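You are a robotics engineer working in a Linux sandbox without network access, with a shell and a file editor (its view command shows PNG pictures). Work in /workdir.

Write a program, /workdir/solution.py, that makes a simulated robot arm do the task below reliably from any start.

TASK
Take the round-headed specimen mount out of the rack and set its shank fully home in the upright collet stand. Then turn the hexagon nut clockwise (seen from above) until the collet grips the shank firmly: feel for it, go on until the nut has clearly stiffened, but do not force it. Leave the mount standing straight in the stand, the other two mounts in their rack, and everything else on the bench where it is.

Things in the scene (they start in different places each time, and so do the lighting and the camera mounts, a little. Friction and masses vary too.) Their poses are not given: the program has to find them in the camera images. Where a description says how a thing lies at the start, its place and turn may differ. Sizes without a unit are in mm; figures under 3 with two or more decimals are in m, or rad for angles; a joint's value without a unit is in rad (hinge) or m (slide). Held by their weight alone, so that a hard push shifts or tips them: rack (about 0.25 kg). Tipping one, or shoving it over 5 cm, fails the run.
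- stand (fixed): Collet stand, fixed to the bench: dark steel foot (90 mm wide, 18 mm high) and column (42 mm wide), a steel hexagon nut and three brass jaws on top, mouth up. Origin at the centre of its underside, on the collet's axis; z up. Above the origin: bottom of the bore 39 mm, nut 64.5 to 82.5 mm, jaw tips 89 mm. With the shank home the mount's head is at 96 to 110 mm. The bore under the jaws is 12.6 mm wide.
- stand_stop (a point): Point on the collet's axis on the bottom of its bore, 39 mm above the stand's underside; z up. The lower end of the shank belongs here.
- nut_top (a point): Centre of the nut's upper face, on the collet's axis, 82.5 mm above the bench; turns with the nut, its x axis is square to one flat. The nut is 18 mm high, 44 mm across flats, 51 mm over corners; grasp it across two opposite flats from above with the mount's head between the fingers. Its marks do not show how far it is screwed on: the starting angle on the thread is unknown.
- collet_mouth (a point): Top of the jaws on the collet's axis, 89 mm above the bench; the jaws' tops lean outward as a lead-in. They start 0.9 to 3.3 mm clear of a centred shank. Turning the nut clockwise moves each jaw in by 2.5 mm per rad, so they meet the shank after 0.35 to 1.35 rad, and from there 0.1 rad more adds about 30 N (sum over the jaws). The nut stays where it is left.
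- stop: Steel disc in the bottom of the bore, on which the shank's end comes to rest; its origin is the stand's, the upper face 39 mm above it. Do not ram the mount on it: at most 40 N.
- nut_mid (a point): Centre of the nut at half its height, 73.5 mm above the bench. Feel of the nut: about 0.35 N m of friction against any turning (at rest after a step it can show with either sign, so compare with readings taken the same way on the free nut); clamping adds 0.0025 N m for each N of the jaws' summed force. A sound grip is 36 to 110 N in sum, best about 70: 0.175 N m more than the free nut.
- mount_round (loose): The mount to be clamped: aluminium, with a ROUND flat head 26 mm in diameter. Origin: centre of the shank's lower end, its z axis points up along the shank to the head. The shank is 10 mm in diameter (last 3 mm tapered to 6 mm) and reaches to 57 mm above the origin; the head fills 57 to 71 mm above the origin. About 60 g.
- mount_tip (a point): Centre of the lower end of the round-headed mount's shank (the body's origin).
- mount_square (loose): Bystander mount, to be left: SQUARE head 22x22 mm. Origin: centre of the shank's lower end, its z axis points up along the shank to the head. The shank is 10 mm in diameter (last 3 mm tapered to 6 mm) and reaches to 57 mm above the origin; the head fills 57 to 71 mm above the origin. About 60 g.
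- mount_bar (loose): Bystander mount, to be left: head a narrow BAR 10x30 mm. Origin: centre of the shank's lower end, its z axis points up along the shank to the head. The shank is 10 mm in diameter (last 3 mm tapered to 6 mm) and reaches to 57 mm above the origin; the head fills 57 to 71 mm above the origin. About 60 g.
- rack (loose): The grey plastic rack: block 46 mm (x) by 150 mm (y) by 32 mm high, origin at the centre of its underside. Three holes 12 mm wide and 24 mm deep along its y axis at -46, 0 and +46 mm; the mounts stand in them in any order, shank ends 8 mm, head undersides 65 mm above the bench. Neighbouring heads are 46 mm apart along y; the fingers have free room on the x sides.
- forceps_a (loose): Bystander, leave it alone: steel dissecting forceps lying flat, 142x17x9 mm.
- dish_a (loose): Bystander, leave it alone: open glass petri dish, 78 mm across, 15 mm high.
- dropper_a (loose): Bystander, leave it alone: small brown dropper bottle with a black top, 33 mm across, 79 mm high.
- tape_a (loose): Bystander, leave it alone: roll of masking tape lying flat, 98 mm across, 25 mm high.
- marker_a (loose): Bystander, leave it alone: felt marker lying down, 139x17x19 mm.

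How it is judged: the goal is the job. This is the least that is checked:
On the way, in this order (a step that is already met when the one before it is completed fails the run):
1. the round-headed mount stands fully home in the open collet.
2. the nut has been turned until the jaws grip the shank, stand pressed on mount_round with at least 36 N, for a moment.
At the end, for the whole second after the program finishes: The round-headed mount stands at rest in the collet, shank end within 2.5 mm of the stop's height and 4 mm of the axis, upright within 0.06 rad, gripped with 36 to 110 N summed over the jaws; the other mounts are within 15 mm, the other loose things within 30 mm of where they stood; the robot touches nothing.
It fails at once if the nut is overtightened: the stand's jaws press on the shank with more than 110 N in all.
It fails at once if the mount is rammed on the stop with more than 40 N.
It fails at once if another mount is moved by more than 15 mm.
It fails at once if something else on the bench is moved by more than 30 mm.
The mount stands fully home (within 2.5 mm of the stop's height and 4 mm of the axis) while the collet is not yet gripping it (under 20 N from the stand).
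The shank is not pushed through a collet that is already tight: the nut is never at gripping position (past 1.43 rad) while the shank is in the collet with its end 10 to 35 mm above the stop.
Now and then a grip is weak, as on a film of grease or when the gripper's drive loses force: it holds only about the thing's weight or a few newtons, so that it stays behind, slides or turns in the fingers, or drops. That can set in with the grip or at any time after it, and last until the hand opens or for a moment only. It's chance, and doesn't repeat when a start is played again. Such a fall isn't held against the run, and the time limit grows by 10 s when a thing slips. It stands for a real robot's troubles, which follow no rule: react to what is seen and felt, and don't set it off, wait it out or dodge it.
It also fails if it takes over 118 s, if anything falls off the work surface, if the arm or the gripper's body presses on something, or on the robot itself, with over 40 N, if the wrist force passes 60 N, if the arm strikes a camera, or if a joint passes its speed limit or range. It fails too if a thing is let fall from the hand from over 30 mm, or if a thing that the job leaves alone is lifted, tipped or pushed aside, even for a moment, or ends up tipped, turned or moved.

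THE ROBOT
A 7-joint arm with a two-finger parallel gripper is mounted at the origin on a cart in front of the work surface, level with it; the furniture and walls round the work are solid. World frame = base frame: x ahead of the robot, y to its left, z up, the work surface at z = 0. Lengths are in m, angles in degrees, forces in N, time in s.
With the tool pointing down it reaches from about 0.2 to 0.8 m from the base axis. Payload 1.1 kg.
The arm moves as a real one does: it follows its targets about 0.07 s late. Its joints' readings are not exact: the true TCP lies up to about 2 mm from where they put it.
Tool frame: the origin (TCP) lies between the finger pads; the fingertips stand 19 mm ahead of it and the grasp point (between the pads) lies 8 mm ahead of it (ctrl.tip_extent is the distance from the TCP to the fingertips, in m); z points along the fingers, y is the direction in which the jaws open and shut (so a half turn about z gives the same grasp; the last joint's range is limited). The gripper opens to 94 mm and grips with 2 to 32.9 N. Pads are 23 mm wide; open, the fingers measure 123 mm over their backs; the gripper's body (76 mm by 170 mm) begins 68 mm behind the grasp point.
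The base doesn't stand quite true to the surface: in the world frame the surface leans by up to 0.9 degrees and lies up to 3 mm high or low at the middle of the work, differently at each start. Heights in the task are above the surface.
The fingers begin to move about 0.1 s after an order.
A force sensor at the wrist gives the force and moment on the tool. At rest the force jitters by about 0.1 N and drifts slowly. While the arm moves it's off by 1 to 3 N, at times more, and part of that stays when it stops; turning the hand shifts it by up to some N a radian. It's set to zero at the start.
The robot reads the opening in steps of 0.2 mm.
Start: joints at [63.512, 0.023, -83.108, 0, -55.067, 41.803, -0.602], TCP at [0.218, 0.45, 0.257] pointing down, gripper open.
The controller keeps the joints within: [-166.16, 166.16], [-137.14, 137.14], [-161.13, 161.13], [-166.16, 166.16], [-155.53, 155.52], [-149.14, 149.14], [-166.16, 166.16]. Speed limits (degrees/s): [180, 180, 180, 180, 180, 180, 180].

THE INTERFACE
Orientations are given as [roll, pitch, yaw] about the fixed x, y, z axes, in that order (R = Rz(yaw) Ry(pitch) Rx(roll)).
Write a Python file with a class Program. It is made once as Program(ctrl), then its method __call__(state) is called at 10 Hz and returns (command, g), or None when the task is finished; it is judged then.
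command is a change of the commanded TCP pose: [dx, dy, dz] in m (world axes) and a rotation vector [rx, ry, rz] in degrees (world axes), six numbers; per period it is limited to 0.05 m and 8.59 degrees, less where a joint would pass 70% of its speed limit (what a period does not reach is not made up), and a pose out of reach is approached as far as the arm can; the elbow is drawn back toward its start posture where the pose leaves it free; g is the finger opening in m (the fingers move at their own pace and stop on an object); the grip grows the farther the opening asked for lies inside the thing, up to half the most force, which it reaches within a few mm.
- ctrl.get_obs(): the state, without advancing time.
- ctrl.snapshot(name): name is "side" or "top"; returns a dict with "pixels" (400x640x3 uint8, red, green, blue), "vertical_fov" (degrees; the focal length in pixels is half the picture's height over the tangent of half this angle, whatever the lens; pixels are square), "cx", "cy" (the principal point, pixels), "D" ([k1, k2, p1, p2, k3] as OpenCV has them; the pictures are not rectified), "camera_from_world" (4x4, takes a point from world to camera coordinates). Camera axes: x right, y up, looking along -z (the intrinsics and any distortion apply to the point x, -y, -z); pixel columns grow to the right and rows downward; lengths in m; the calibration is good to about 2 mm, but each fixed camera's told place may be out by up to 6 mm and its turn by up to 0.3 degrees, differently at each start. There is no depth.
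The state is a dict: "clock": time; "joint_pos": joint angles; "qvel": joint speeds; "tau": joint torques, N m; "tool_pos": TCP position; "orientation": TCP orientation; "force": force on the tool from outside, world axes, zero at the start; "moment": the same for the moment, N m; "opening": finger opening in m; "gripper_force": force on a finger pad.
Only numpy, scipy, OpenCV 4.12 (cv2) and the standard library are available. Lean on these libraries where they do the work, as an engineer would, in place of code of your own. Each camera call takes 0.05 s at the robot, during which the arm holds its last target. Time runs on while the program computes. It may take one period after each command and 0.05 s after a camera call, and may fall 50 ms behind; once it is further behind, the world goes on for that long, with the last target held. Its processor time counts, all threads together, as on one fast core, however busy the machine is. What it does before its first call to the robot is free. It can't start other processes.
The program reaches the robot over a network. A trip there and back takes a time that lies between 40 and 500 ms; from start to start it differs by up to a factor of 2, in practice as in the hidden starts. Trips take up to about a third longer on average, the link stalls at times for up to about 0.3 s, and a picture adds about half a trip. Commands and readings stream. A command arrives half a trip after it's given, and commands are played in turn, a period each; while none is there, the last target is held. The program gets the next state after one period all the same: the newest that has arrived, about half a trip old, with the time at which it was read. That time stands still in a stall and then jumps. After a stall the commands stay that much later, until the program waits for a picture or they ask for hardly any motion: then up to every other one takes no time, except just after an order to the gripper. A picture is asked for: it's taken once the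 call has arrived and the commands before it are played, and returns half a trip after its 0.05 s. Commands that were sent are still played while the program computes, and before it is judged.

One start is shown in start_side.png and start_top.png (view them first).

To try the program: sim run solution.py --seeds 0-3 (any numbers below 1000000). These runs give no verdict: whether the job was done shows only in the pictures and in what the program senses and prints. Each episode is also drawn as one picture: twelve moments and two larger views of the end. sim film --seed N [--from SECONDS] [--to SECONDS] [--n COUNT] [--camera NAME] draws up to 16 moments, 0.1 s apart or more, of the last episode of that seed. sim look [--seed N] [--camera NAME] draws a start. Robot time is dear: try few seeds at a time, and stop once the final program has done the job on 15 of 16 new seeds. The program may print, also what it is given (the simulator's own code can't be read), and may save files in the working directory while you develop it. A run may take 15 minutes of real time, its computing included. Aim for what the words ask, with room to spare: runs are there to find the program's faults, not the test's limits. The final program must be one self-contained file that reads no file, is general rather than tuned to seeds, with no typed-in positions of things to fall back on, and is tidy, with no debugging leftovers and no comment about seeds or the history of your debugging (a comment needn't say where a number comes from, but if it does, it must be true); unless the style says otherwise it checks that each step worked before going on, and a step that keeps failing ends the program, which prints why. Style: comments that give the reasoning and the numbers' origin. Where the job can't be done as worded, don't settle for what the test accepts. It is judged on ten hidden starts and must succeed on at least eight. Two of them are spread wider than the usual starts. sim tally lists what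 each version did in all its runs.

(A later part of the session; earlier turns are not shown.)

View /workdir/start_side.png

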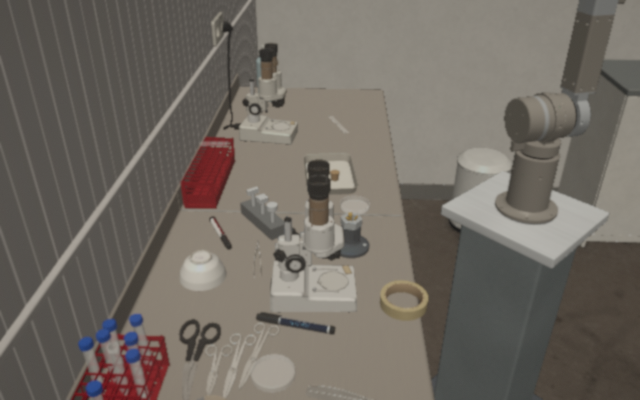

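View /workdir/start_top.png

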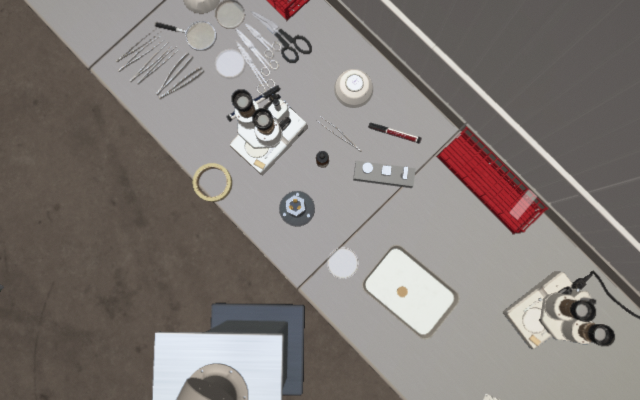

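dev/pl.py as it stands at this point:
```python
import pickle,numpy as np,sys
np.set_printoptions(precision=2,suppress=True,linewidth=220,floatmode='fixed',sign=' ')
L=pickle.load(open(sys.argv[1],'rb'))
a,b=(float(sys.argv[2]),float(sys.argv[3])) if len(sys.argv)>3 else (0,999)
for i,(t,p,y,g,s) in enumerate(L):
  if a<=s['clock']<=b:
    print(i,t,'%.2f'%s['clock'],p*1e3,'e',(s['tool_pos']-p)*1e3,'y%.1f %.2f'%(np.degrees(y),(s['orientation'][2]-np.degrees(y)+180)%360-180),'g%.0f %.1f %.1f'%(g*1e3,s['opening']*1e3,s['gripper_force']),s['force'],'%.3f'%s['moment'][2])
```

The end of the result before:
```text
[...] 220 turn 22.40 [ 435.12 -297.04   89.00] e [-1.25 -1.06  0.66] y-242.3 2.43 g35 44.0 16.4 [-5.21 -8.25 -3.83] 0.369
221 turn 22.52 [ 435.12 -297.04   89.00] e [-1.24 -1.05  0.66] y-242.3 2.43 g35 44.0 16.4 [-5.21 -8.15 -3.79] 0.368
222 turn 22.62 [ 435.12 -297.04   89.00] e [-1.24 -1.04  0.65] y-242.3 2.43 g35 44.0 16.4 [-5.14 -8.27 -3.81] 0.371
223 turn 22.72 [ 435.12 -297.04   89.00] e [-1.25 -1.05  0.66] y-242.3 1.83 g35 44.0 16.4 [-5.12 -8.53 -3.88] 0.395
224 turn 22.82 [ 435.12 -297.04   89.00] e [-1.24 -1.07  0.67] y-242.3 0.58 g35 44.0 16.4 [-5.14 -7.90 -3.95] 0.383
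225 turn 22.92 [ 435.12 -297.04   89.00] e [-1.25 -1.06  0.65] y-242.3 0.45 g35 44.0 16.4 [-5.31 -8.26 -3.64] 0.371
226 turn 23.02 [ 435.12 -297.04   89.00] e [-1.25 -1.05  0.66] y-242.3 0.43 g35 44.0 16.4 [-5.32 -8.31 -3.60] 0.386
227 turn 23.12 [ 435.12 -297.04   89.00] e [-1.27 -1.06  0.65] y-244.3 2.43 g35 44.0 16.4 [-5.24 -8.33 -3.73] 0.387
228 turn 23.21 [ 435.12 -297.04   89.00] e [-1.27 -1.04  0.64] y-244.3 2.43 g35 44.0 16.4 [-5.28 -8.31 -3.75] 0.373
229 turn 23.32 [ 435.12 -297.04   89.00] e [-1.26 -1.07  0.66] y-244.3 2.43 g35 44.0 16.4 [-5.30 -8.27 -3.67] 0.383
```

```bash
cd /workdir; python3 dev/pl.py data/exp.pkl 23.5 40| cut -c1-150; python3 - <<'E'
import pickle,numpy as np
np.set_printoptions(precision=3,suppress=True,linewidth=220,floatmode='fixed',sign=' ')
L=pickle.load(open('/workdir/data/exp.pkl','rb'))
for i in list(range(54,146,4))+list(range(160,172)):
    s=L[i][4];print(i,s['joint_pos'],s['tau'],s['orientation'])
E
```

View /workdir/pics/film_21_0.png

```text
231 turn 23.51 [ 435.12 -297.04   89.00] e [-1.27 -1.06  0.65] y-244.3 0.65 g35 44.0 16.4 [-5.76 -8.24 -3.70] 0.380
232 turn 23.62 [ 435.12 -297.04   89.00] e [-1.26 -1.05  0.65] y-244.3 0.45 g35 44.0 16.4 [-5.68 -8.87 -3.71] 0.373
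233 turn 23.72 [ 435.12 -297.04   89.00] e [-1.28 -1.07  0.65] y-244.3 0.43 g35 44.0 16.4 [-5.74 -8.82 -3.64] 0.375
234 open 23.81 [ 435.12 -297.04   89.00] e [-1.27 -1.08  0.66] y-244.3 0.43 g60 44.0 16.4 [-5.75 -8.90 -3.63] 0.367
235 open 23.92 [ 435.12 -297.04   89.00] e [-1.27 -1.07  0.65] y-244.3 0.43 g60 44.0 16.4 [-5.71 -8.98 -3.66] 0.374
236 open 24.02 [ 435.12 -297.04   89.00] e [-1.27 -1.06  0.66] y-244.3 0.43 g60 44.0 16.4 [-5.78 -8.85 -3.75] 0.363
237 open 24.06 [ 435.12 -297.04   89.00] e [-1.27 -1.07  0.65] y-244.3 0.43 g60 44.0 16.4 [-5.69 -8.97 -3.71] 0.381
238 open 24.06 [ 435.12 -297.04   89.00] e [-1.27 -1.07  0.65] y-244.3 0.43 g60 44.0 16.4 [-5.69 -8.97 -3.71] 0.381
239 open 24.30 [ 435.12 -297.04   89.00] e [ 0.43  0.87  1.12] y-244.3 0.11 g60 58.8 0.0 [ 0.99 -2.19  0.12] 0.015
240 open 24.42 [ 435.12 -297.04   89.00] e [ 0.42  0.88  1.12] y-244.3 0.07 g60 60.0 0.0 [ 0.72 -2.28  0.22] 0.023
241 open 24.52 [ 435.12 -297.04   89.00] e [ 0.41  0.88  1.12] y-244.3 0.05 g60 60.0 0.0 [ 0.58 -2.28  0.16] 0.025
242 open 24.61 [ 435.12 -297.04   90.34] e [ 0.42  0.87 -0.22] y-244.3 0.04 g60 60.0 0.0 [ 0.78 -2.08  0.21] 0.020
243 open 24.72 [ 435.12 -297.04   94.00] e [ 0.42  0.87 -3.87] y-244.3 0.03 g60 60.0 0.0 [ 0.49 -2.17  0.03] 0.019
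244 open 24.82 [ 435.12 -297.04   99.00] e [ 0.42  0.86 -8.86] y-244.3 0.03 g60 60.0 0.0 [ 0.44 -2.12  0.09] 0.025
245 open 24.90 [ 435.12 -297.04  104.00] e [  0.53   0.80 -13.74] y-244.3 0.02 g60 60.0 0.0 [ 0.44 -1.96 -0.11] 0.031
246 open 25.02 [ 435.12 -297.04  107.66] e [  1.57   0.08 -14.28] y-244.3 0.02 g60 60.0 0.0 [ 0.53 -2.81 -0.52] 0.014
247 open 25.11 [ 435.12 -297.04  109.00] e [  1.54   0.11 -10.87] y-244.3 0.02 g60 60.0 0.0 [ 0.46 -1.91 -0.87] 0.013
248 open 25.23 [ 435.12 -297.04  109.00] e [ 1.31  0.26 -4.55] y-244.3 0.02 g36 60.0 0.0 [ 0.91 -2.82  0.03] 0.025
249 open 25.32 [ 435.12 -297.04  109.00] e [ 1.22  0.33 -0.76] y-244.3 0.02 g36 60.0 0.0 [ 0.07 -2.18  0.24] 0.013
250 open 25.42 [ 435.12 -297.04  109.00] e [ 1.07  0.41  1.10] y-244.3 0.02 g36 60.0 0.0 [ 0.67 -1.72  0.02] 0.019
251 open 25.52 [ 435.12 -297.04  109.00] e [ 0.86  0.58  1.25] y-244.3 0.02 g36 56.6 0.0 [ 0.64 -1.98 -0.04] 0.017
252 open 25.62 [ 435.12 -297.04  109.00] e [ 0.81  0.60  1.22] y-244.3 0.02 g36 41.0 0.0 [ 0.67 -2.08 -0.07] 0.029
253 open 25.71 [ 435.12 -297.04  109.00] e [ 0.79  0.63  1.22] y-244.3 0.02 g36 36.6 0.0 [ 0.41 -2.04  0.04] 0.024
254 open 25.82 [ 435.12 -297.04  109.00] e [ 0.75  0.65  1.22] y-244.3 0.02 g36 36.0 0.0 [ 0.44 -2.02  0.11] 0.028
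255 open 25.92 [ 435.12 -297.04  109.00] e [ 0.73  0.66  1.20] y-244.3 0.02 g36 36.0 0.0 [ 0.56 -1.96  0.06] 0.016
256 down 26.02 [ 435.12 -297.04  108.60] e [ 0.74  0.66  1.61] y-244.3 0.02 g36 36.0 0.0 [ 0.57 -2.02  0.16] 0.017
257 down 26.12 [ 435.12 -297.04  108.20] e [ 0.71  0.67  2.00] y-244.3 0.02 g36 36.0 0.0 [ 0.52 -2.04  0.19] 0.027
258 down 26.21 [ 435.12 -297.04  107.80] e [ 0.72  0.67  2.41] y-244.3 0.02 g36 36.0 0.0 [ 0.57 -2.07  0.16] 0.017
259 down 26.32 [ 435.12 -297.04  107.40] e [ 0.72  0.67  2.80] y-244.3 0.02 g36 36.0 0.0 [ 0.55 -2.09  0.11] 0.027
260 down 26.42 [ 435.12 -297.04  107.00] e [ 0.72  0.68  3.19] y-244.3 0.02 g36 36.0 0.0 [ 0.62 -2.08  0.13] 0.025
261 down 26.52 [ 435.12 -297.04  106.60] e [ 0.71  0.67  3.60] y-244.3 0.02 g36 36.0 0.0 [ 0.47 -1.97  0.15] 0.018
262 down 26.62 [ 435.12 -297.04  106.20] e [ 0.72  0.68  4.00] y-244.3 0.02 g36 36.0 0.0 [ 0.56 -2.05  0.09] 0.029
263 down 26.72 [ 435.12 -297.04  105.80] e [ 0.78  0.63  4.40] y-244.3 0.02 g36 36.0 0.0 [ 0.35 -2.05  0.08] 0.023
264 down 26.82 [ 435.12 -297.04  105.40] e [ 1.13  0.39  4.81] y-244.3 0.02 g36 36.0 0.0 [ 0.47 -2.31  0.14] 0.013
265 down 26.91 [ 435.12 -297.04  105.00] e [ 1.31  0.27  5.20] y-244.3 0.02 g36 36.0 0.0 [ 0.49 -2.09 -0.10] 0.024
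266 down 26.92 [ 435.12 -297.04  104.60] e [ 1.33  0.25  5.61] y-244.3 0.02 g36 36.0 0.0 [ 0.55 -2.19 -0.04] 0.023
267 down 26.92 [ 435.12 -297.04  104.20] e [ 1.33  0.25  6.01] y-244.3 0.02 g36 36.0 0.0 [ 0.55 -2.19 -0.04] 0.023
268 down 27.20 [ 435.12 -297.04  104.20] e [ 1.25  0.31  4.38] y-244.3 0.02 g36 36.0 2.7 [-0.05 -1.33  6.43] 0.008
269 down 27.32 [ 435.12 -297.04  104.20] e [ 1.29  0.28  4.23] y-244.3 0.02 g36 36.0 3.4 [-0.11 -0.76  7.84] -0.007
270 down 27.42 [ 435.12 -297.04  104.20] e [ 1.33  0.27  4.15] y-244.3 0.02 g36 36.0 3.8 [-0.38 -0.62  8.96] -0.007
271 down 27.52 [ 435.12 -297.04  104.20] e [ 1.32  0.26  4.12] y-244.3 0.02 g36 36.0 4.0 [-0.41 -0.50  9.24] -0.004
272 down 27.59 [ 435.12 -297.04  104.20] e [ 1.35  0.24  4.14] y-244.3 0.02 g36 36.0 4.0 [-0.41 -0.47  9.28] -0.008
273 down 27.72 [ 435.12 -297.04  104.20] e [ 1.34  0.26  4.12] y-244.3 0.02 g36 36.0 4.0 [-0.41 -0.51  9.14] -0.018
274 down 27.82 [ 435.12 -297.04  104.20] e [ 1.34  0.26  4.12] y-244.3 0.02 g36 36.0 4.0 [-0.38 -0.52  9.27] -0.008
275 down 27.91 [ 435.12 -297.04  104.20] e [ 1.32  0.25  4.12] y-244.3 0.02 g36 36.0 4.0 [-0.43 -0.62  9.20] -0.021
276 down 28.00 [ 435.12 -297.04  105.54] e [ 1.33  0.25  2.78] y-244.3 0.02 g36 36.0 4.0 [-0.46 -0.51  9.27] -0.015
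277 down 28.11 [ 435.12 -297.04  109.20] e [ 1.35  0.25 -0.86] y-244.3 0.02 g36 36.0 4.0 [-0.47 -0.54  9.11] -0.002
278 down 28.22 [ 435.12 -297.04  114.20] e [ 1.33  0.25 -5.88] y-244.3 0.02 g36 36.0 4.0 [-0.54 -0.46  9.24] -0.018
279 down 28.32 [ 435.12 -297.04  119.20] e [  1.33   0.26 -10.88] y-244.3 0.02 g36 36.0 4.0 [-0.54 -0.42  9.15] -0.007
280 down 28.42 [ 435.12 -297.04  122.86] e [  1.34   0.25 -14.54] y-244.3 0.02 g36 36.0 4.0 [-0.59 -0.42  9.37] -0.018
281 down 28.42 [ 435.12 -297.04  124.20] e [  1.34   0.25 -15.87] y-244.3 0.02 g36 36.0 4.0 [-0.59 -0.42  9.37] -0.018
282 down 28.42 [ 435.12 -297.04  124.20] e [  1.34   0.25 -15.87] y-244.3 0.02 g36 36.0 4.0 [-0.59 -0.42  9.37] -0.018
283 down 28.73 [ 435.12 -297.04  124.20] e [-1.02  1.38 -9.36] y-244.3 0.03 g36 36.0 0.0 [ 0.39 -1.66  0.35] 0.020
284 down 28.82 [ 435.12 -297.04  124.20] e [-0.44  0.99 -7.02] y-244.3 0.03 g36 36.0 0.0 [ 0.33 -2.29 -0.71] 0.009
285 down 28.91 [ 435.12 -297.04  124.20] e [-0.48  1.00 -3.51] y-244.3 0.03 g36 36.0 0.0 [ 0.17 -2.07  0.07] 0.013
286 down 29.02 [ 435.12 -297.04  124.20] e [ 0.35  0.44  0.07] y-244.3 0.03 g36 36.0 0.0 [ 0.80 -1.87  0.60] 0.011
287 down 29.11 [ 435.12 -297.04  124.20] e [ 0.41  0.38  0.70] y-244.3 0.03 g36 36.0 0.0 [ 0.46 -2.10  0.01] 0.032
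54 [-34.902   9.447 -92.872   0.006 -47.284  30.442 -51.581] [-0.331 -9.506  9.597 -0.820  2.361 -0.810 -0.164] [ 179.961   -0.024 -163.322]
58 [-34.901   9.965 -93.425   0.004 -46.813  29.794 -51.581] [  1.822 -10.378   9.620  -0.873   2.291  -0.784  -0.146] [-180.000    0.005 -163.321]
62 [-34.901   9.965 -93.425   0.004 -46.813  29.794 -51.581] [  3.968 -11.143   9.518  -0.927   2.337  -0.565  -0.144] [ 179.999    0.004 -163.321]
66 [-34.900   9.965 -93.424   0.005 -46.814  29.793 -51.580] [  6.124 -12.023   9.253  -1.002   2.517  -0.291  -0.119] [ 179.999    0.006 -163.321]
70 [-34.902   9.966 -93.426   0.005 -46.764  29.794 -51.581] [  8.268 -12.995   8.876  -1.070   2.313   0.052  -0.115] [-179.964    0.035 -163.322]
74 [-34.899   9.965 -93.426   0.011 -46.768  29.801 -51.563] [ 10.380 -14.034   8.429  -1.179   2.246   0.410  -0.144] [-179.975    0.033 -163.338]
78 [-34.879   9.965 -93.424  -0.007 -46.765  29.808 -51.558] [ 10.826 -15.136   7.925  -1.216   2.128   0.726  -0.207] [-179.966    0.018 -163.319]
82 [-34.876   9.961 -93.434  -0.006 -46.759  29.803 -51.557] [ 11.905 -16.215   7.821  -1.152   1.990   1.106  -0.282] [-179.963    0.022 -163.317]
86 [-34.832   9.962 -93.435  -0.063 -46.738  29.829 -51.547] [ 11.115 -17.346   7.482  -0.571   1.580   1.148  -0.373] [-179.934   -0.025 -163.270]
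90 [-34.829   9.962 -93.435  -0.066 -46.736  29.835 -51.547] [ 11.125 -18.501   7.073   0.153   1.288   1.282  -0.509] [-179.935   -0.030 -163.267]
94 [-34.829   9.962 -93.433  -0.065 -46.737  29.836 -51.546] [ 10.137 -19.822   6.574   0.894   1.007   1.424  -0.637] [-179.936   -0.030 -163.268]
98 [-34.828   9.960 -93.443  -0.068 -46.731  29.832 -51.575] [  9.097 -21.162   6.463   1.655   0.717   1.647  -0.576] [-179.932   -0.030 -163.238]
102 [-34.829   9.959 -93.443  -0.066 -46.729  29.837 -51.576] [  8.723 -21.628   6.338   1.943   0.614   1.678  -0.569] [-179.935   -0.031 -163.237]
106 [-34.829   9.959 -93.443  -0.065 -46.729  29.837 -51.576] [  9.662 -23.789   4.992   1.940   0.510   1.514  -0.497] [-179.936   -0.030 -163.238]
110 [-34.829   9.955 -93.457  -0.067 -46.722  29.832 -51.576] [ 10.843 -26.310   4.080   1.940   0.412   1.411  -0.426] [-179.932   -0.029 -163.237]
114 [-34.829   9.953 -93.458  -0.066 -46.723  29.831 -51.576] [ 10.611 -25.945   4.079   1.953   0.403   1.382  -0.399] [-179.932   -0.029 -163.238]
118 [-34.829   9.954 -93.456  -0.066 -46.722  29.832 -51.576] [  9.658 -23.811   5.402   1.958   0.552   1.551  -0.481] [-179.932   -0.027 -163.237]
122 [-34.828   9.954 -93.459  -0.065 -46.713  29.837 -51.576] [  8.444 -21.171   6.851   1.935   0.574   1.676  -0.541] [-179.932   -0.027 -163.237]
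126 [-34.829   9.954 -93.458  -0.065 -46.713  29.837 -51.575] [  8.721 -21.702   6.723   1.930   0.605   1.715  -0.574] [-179.931   -0.026 -163.239]
130 [-34.829   9.953 -93.458  -0.067 -46.713  29.838 -51.611] [  7.770 -19.565   8.054   1.935   0.734   1.892  -0.573] [-179.930   -0.028 -163.203]
134 [-34.828   9.953 -93.458  -0.065 -46.712  29.838 -51.608] [  8.997 -22.241   6.597   1.938   0.619   1.777  -0.515] [-179.931   -0.026 -163.206]
138 [-34.829   9.952 -93.458  -0.067 -46.712  29.837 -51.609] [  8.716 -21.719   6.729   1.937   0.608   1.735  -0.478] [-179.928   -0.026 -163.204]
142 [-34.822   9.965 -93.580   0.072 -46.733  30.004 -51.754] [  8.107 -22.506  10.263   1.102   0.530   0.061   0.111] [ 179.735   -0.119 -163.084]
160 [-34.823   9.966 -93.577   0.072 -46.732  29.887   8.350] [  5.610 -25.767  17.774   0.584   0.284  -0.865   0.200] [179.954  -0.171 136.811]
161 [-34.821   9.965 -93.579   0.074 -46.732  29.885   8.419] [  5.281 -26.198  18.761   0.387   0.231  -0.941   0.214] [179.953  -0.170 136.742]
162 [-34.822   9.965 -93.579   0.072 -46.734  29.886   8.424] [  4.943 -26.637  19.768   0.176   0.205  -0.998   0.214] [179.955  -0.173 136.737]
163 [-34.823   9.965 -93.580   0.072 -46.734  29.851   8.425] [  4.552 -27.135  20.919  -0.075   0.176  -0.773   0.204] [179.949  -0.139 136.735]
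164 [-34.821   9.964 -93.578   0.072 -46.732  29.852   8.426] [  4.252 -27.534  21.825  -0.267   0.148  -0.768   0.199] [179.949  -0.135 136.736]
165 [-34.823   9.966 -93.576   0.072 -46.733  29.853   8.425] [  3.880 -28.017  22.355  -0.472   0.120  -0.777   0.214] [179.949  -0.136 136.736]
166 [-34.822   9.966 -93.499   0.072 -46.732  29.851   8.425] [  3.551 -28.454  21.123  -0.676   0.083  -0.778   0.195] [179.938  -0.058 136.737]
167 [-34.823   9.964 -93.464   0.072 -46.731  29.851   8.427] [  3.244 -28.900  21.271  -0.895   0.063  -0.790   0.203] [179.932  -0.020 136.734]
168 [-34.827   9.960 -93.455  -0.331 -46.793  29.859   8.554] [  3.096 -28.809  21.235   1.579   0.442  -0.775  -0.063] [-179.672   -0.019  136.696]
169 [-34.827   9.958 -93.455  -0.327 -46.796  29.861   8.554] [  2.886 -29.064  21.236   1.792   0.441  -0.784  -0.163] [-179.675   -0.022  136.694]
170 [-34.827   9.957 -93.454  -0.327 -46.795  29.860   8.555] [  2.602 -29.397  21.238   1.810   0.439  -0.774  -0.303] [-179.676   -0.018  136.694]
171 [-34.827   9.956 -93.456  -0.328 -46.796  29.859   8.554] [  2.360 -29.699  21.235   1.797   0.446  -0.779  -0.424] [-179.675   -0.019  136.695]
```

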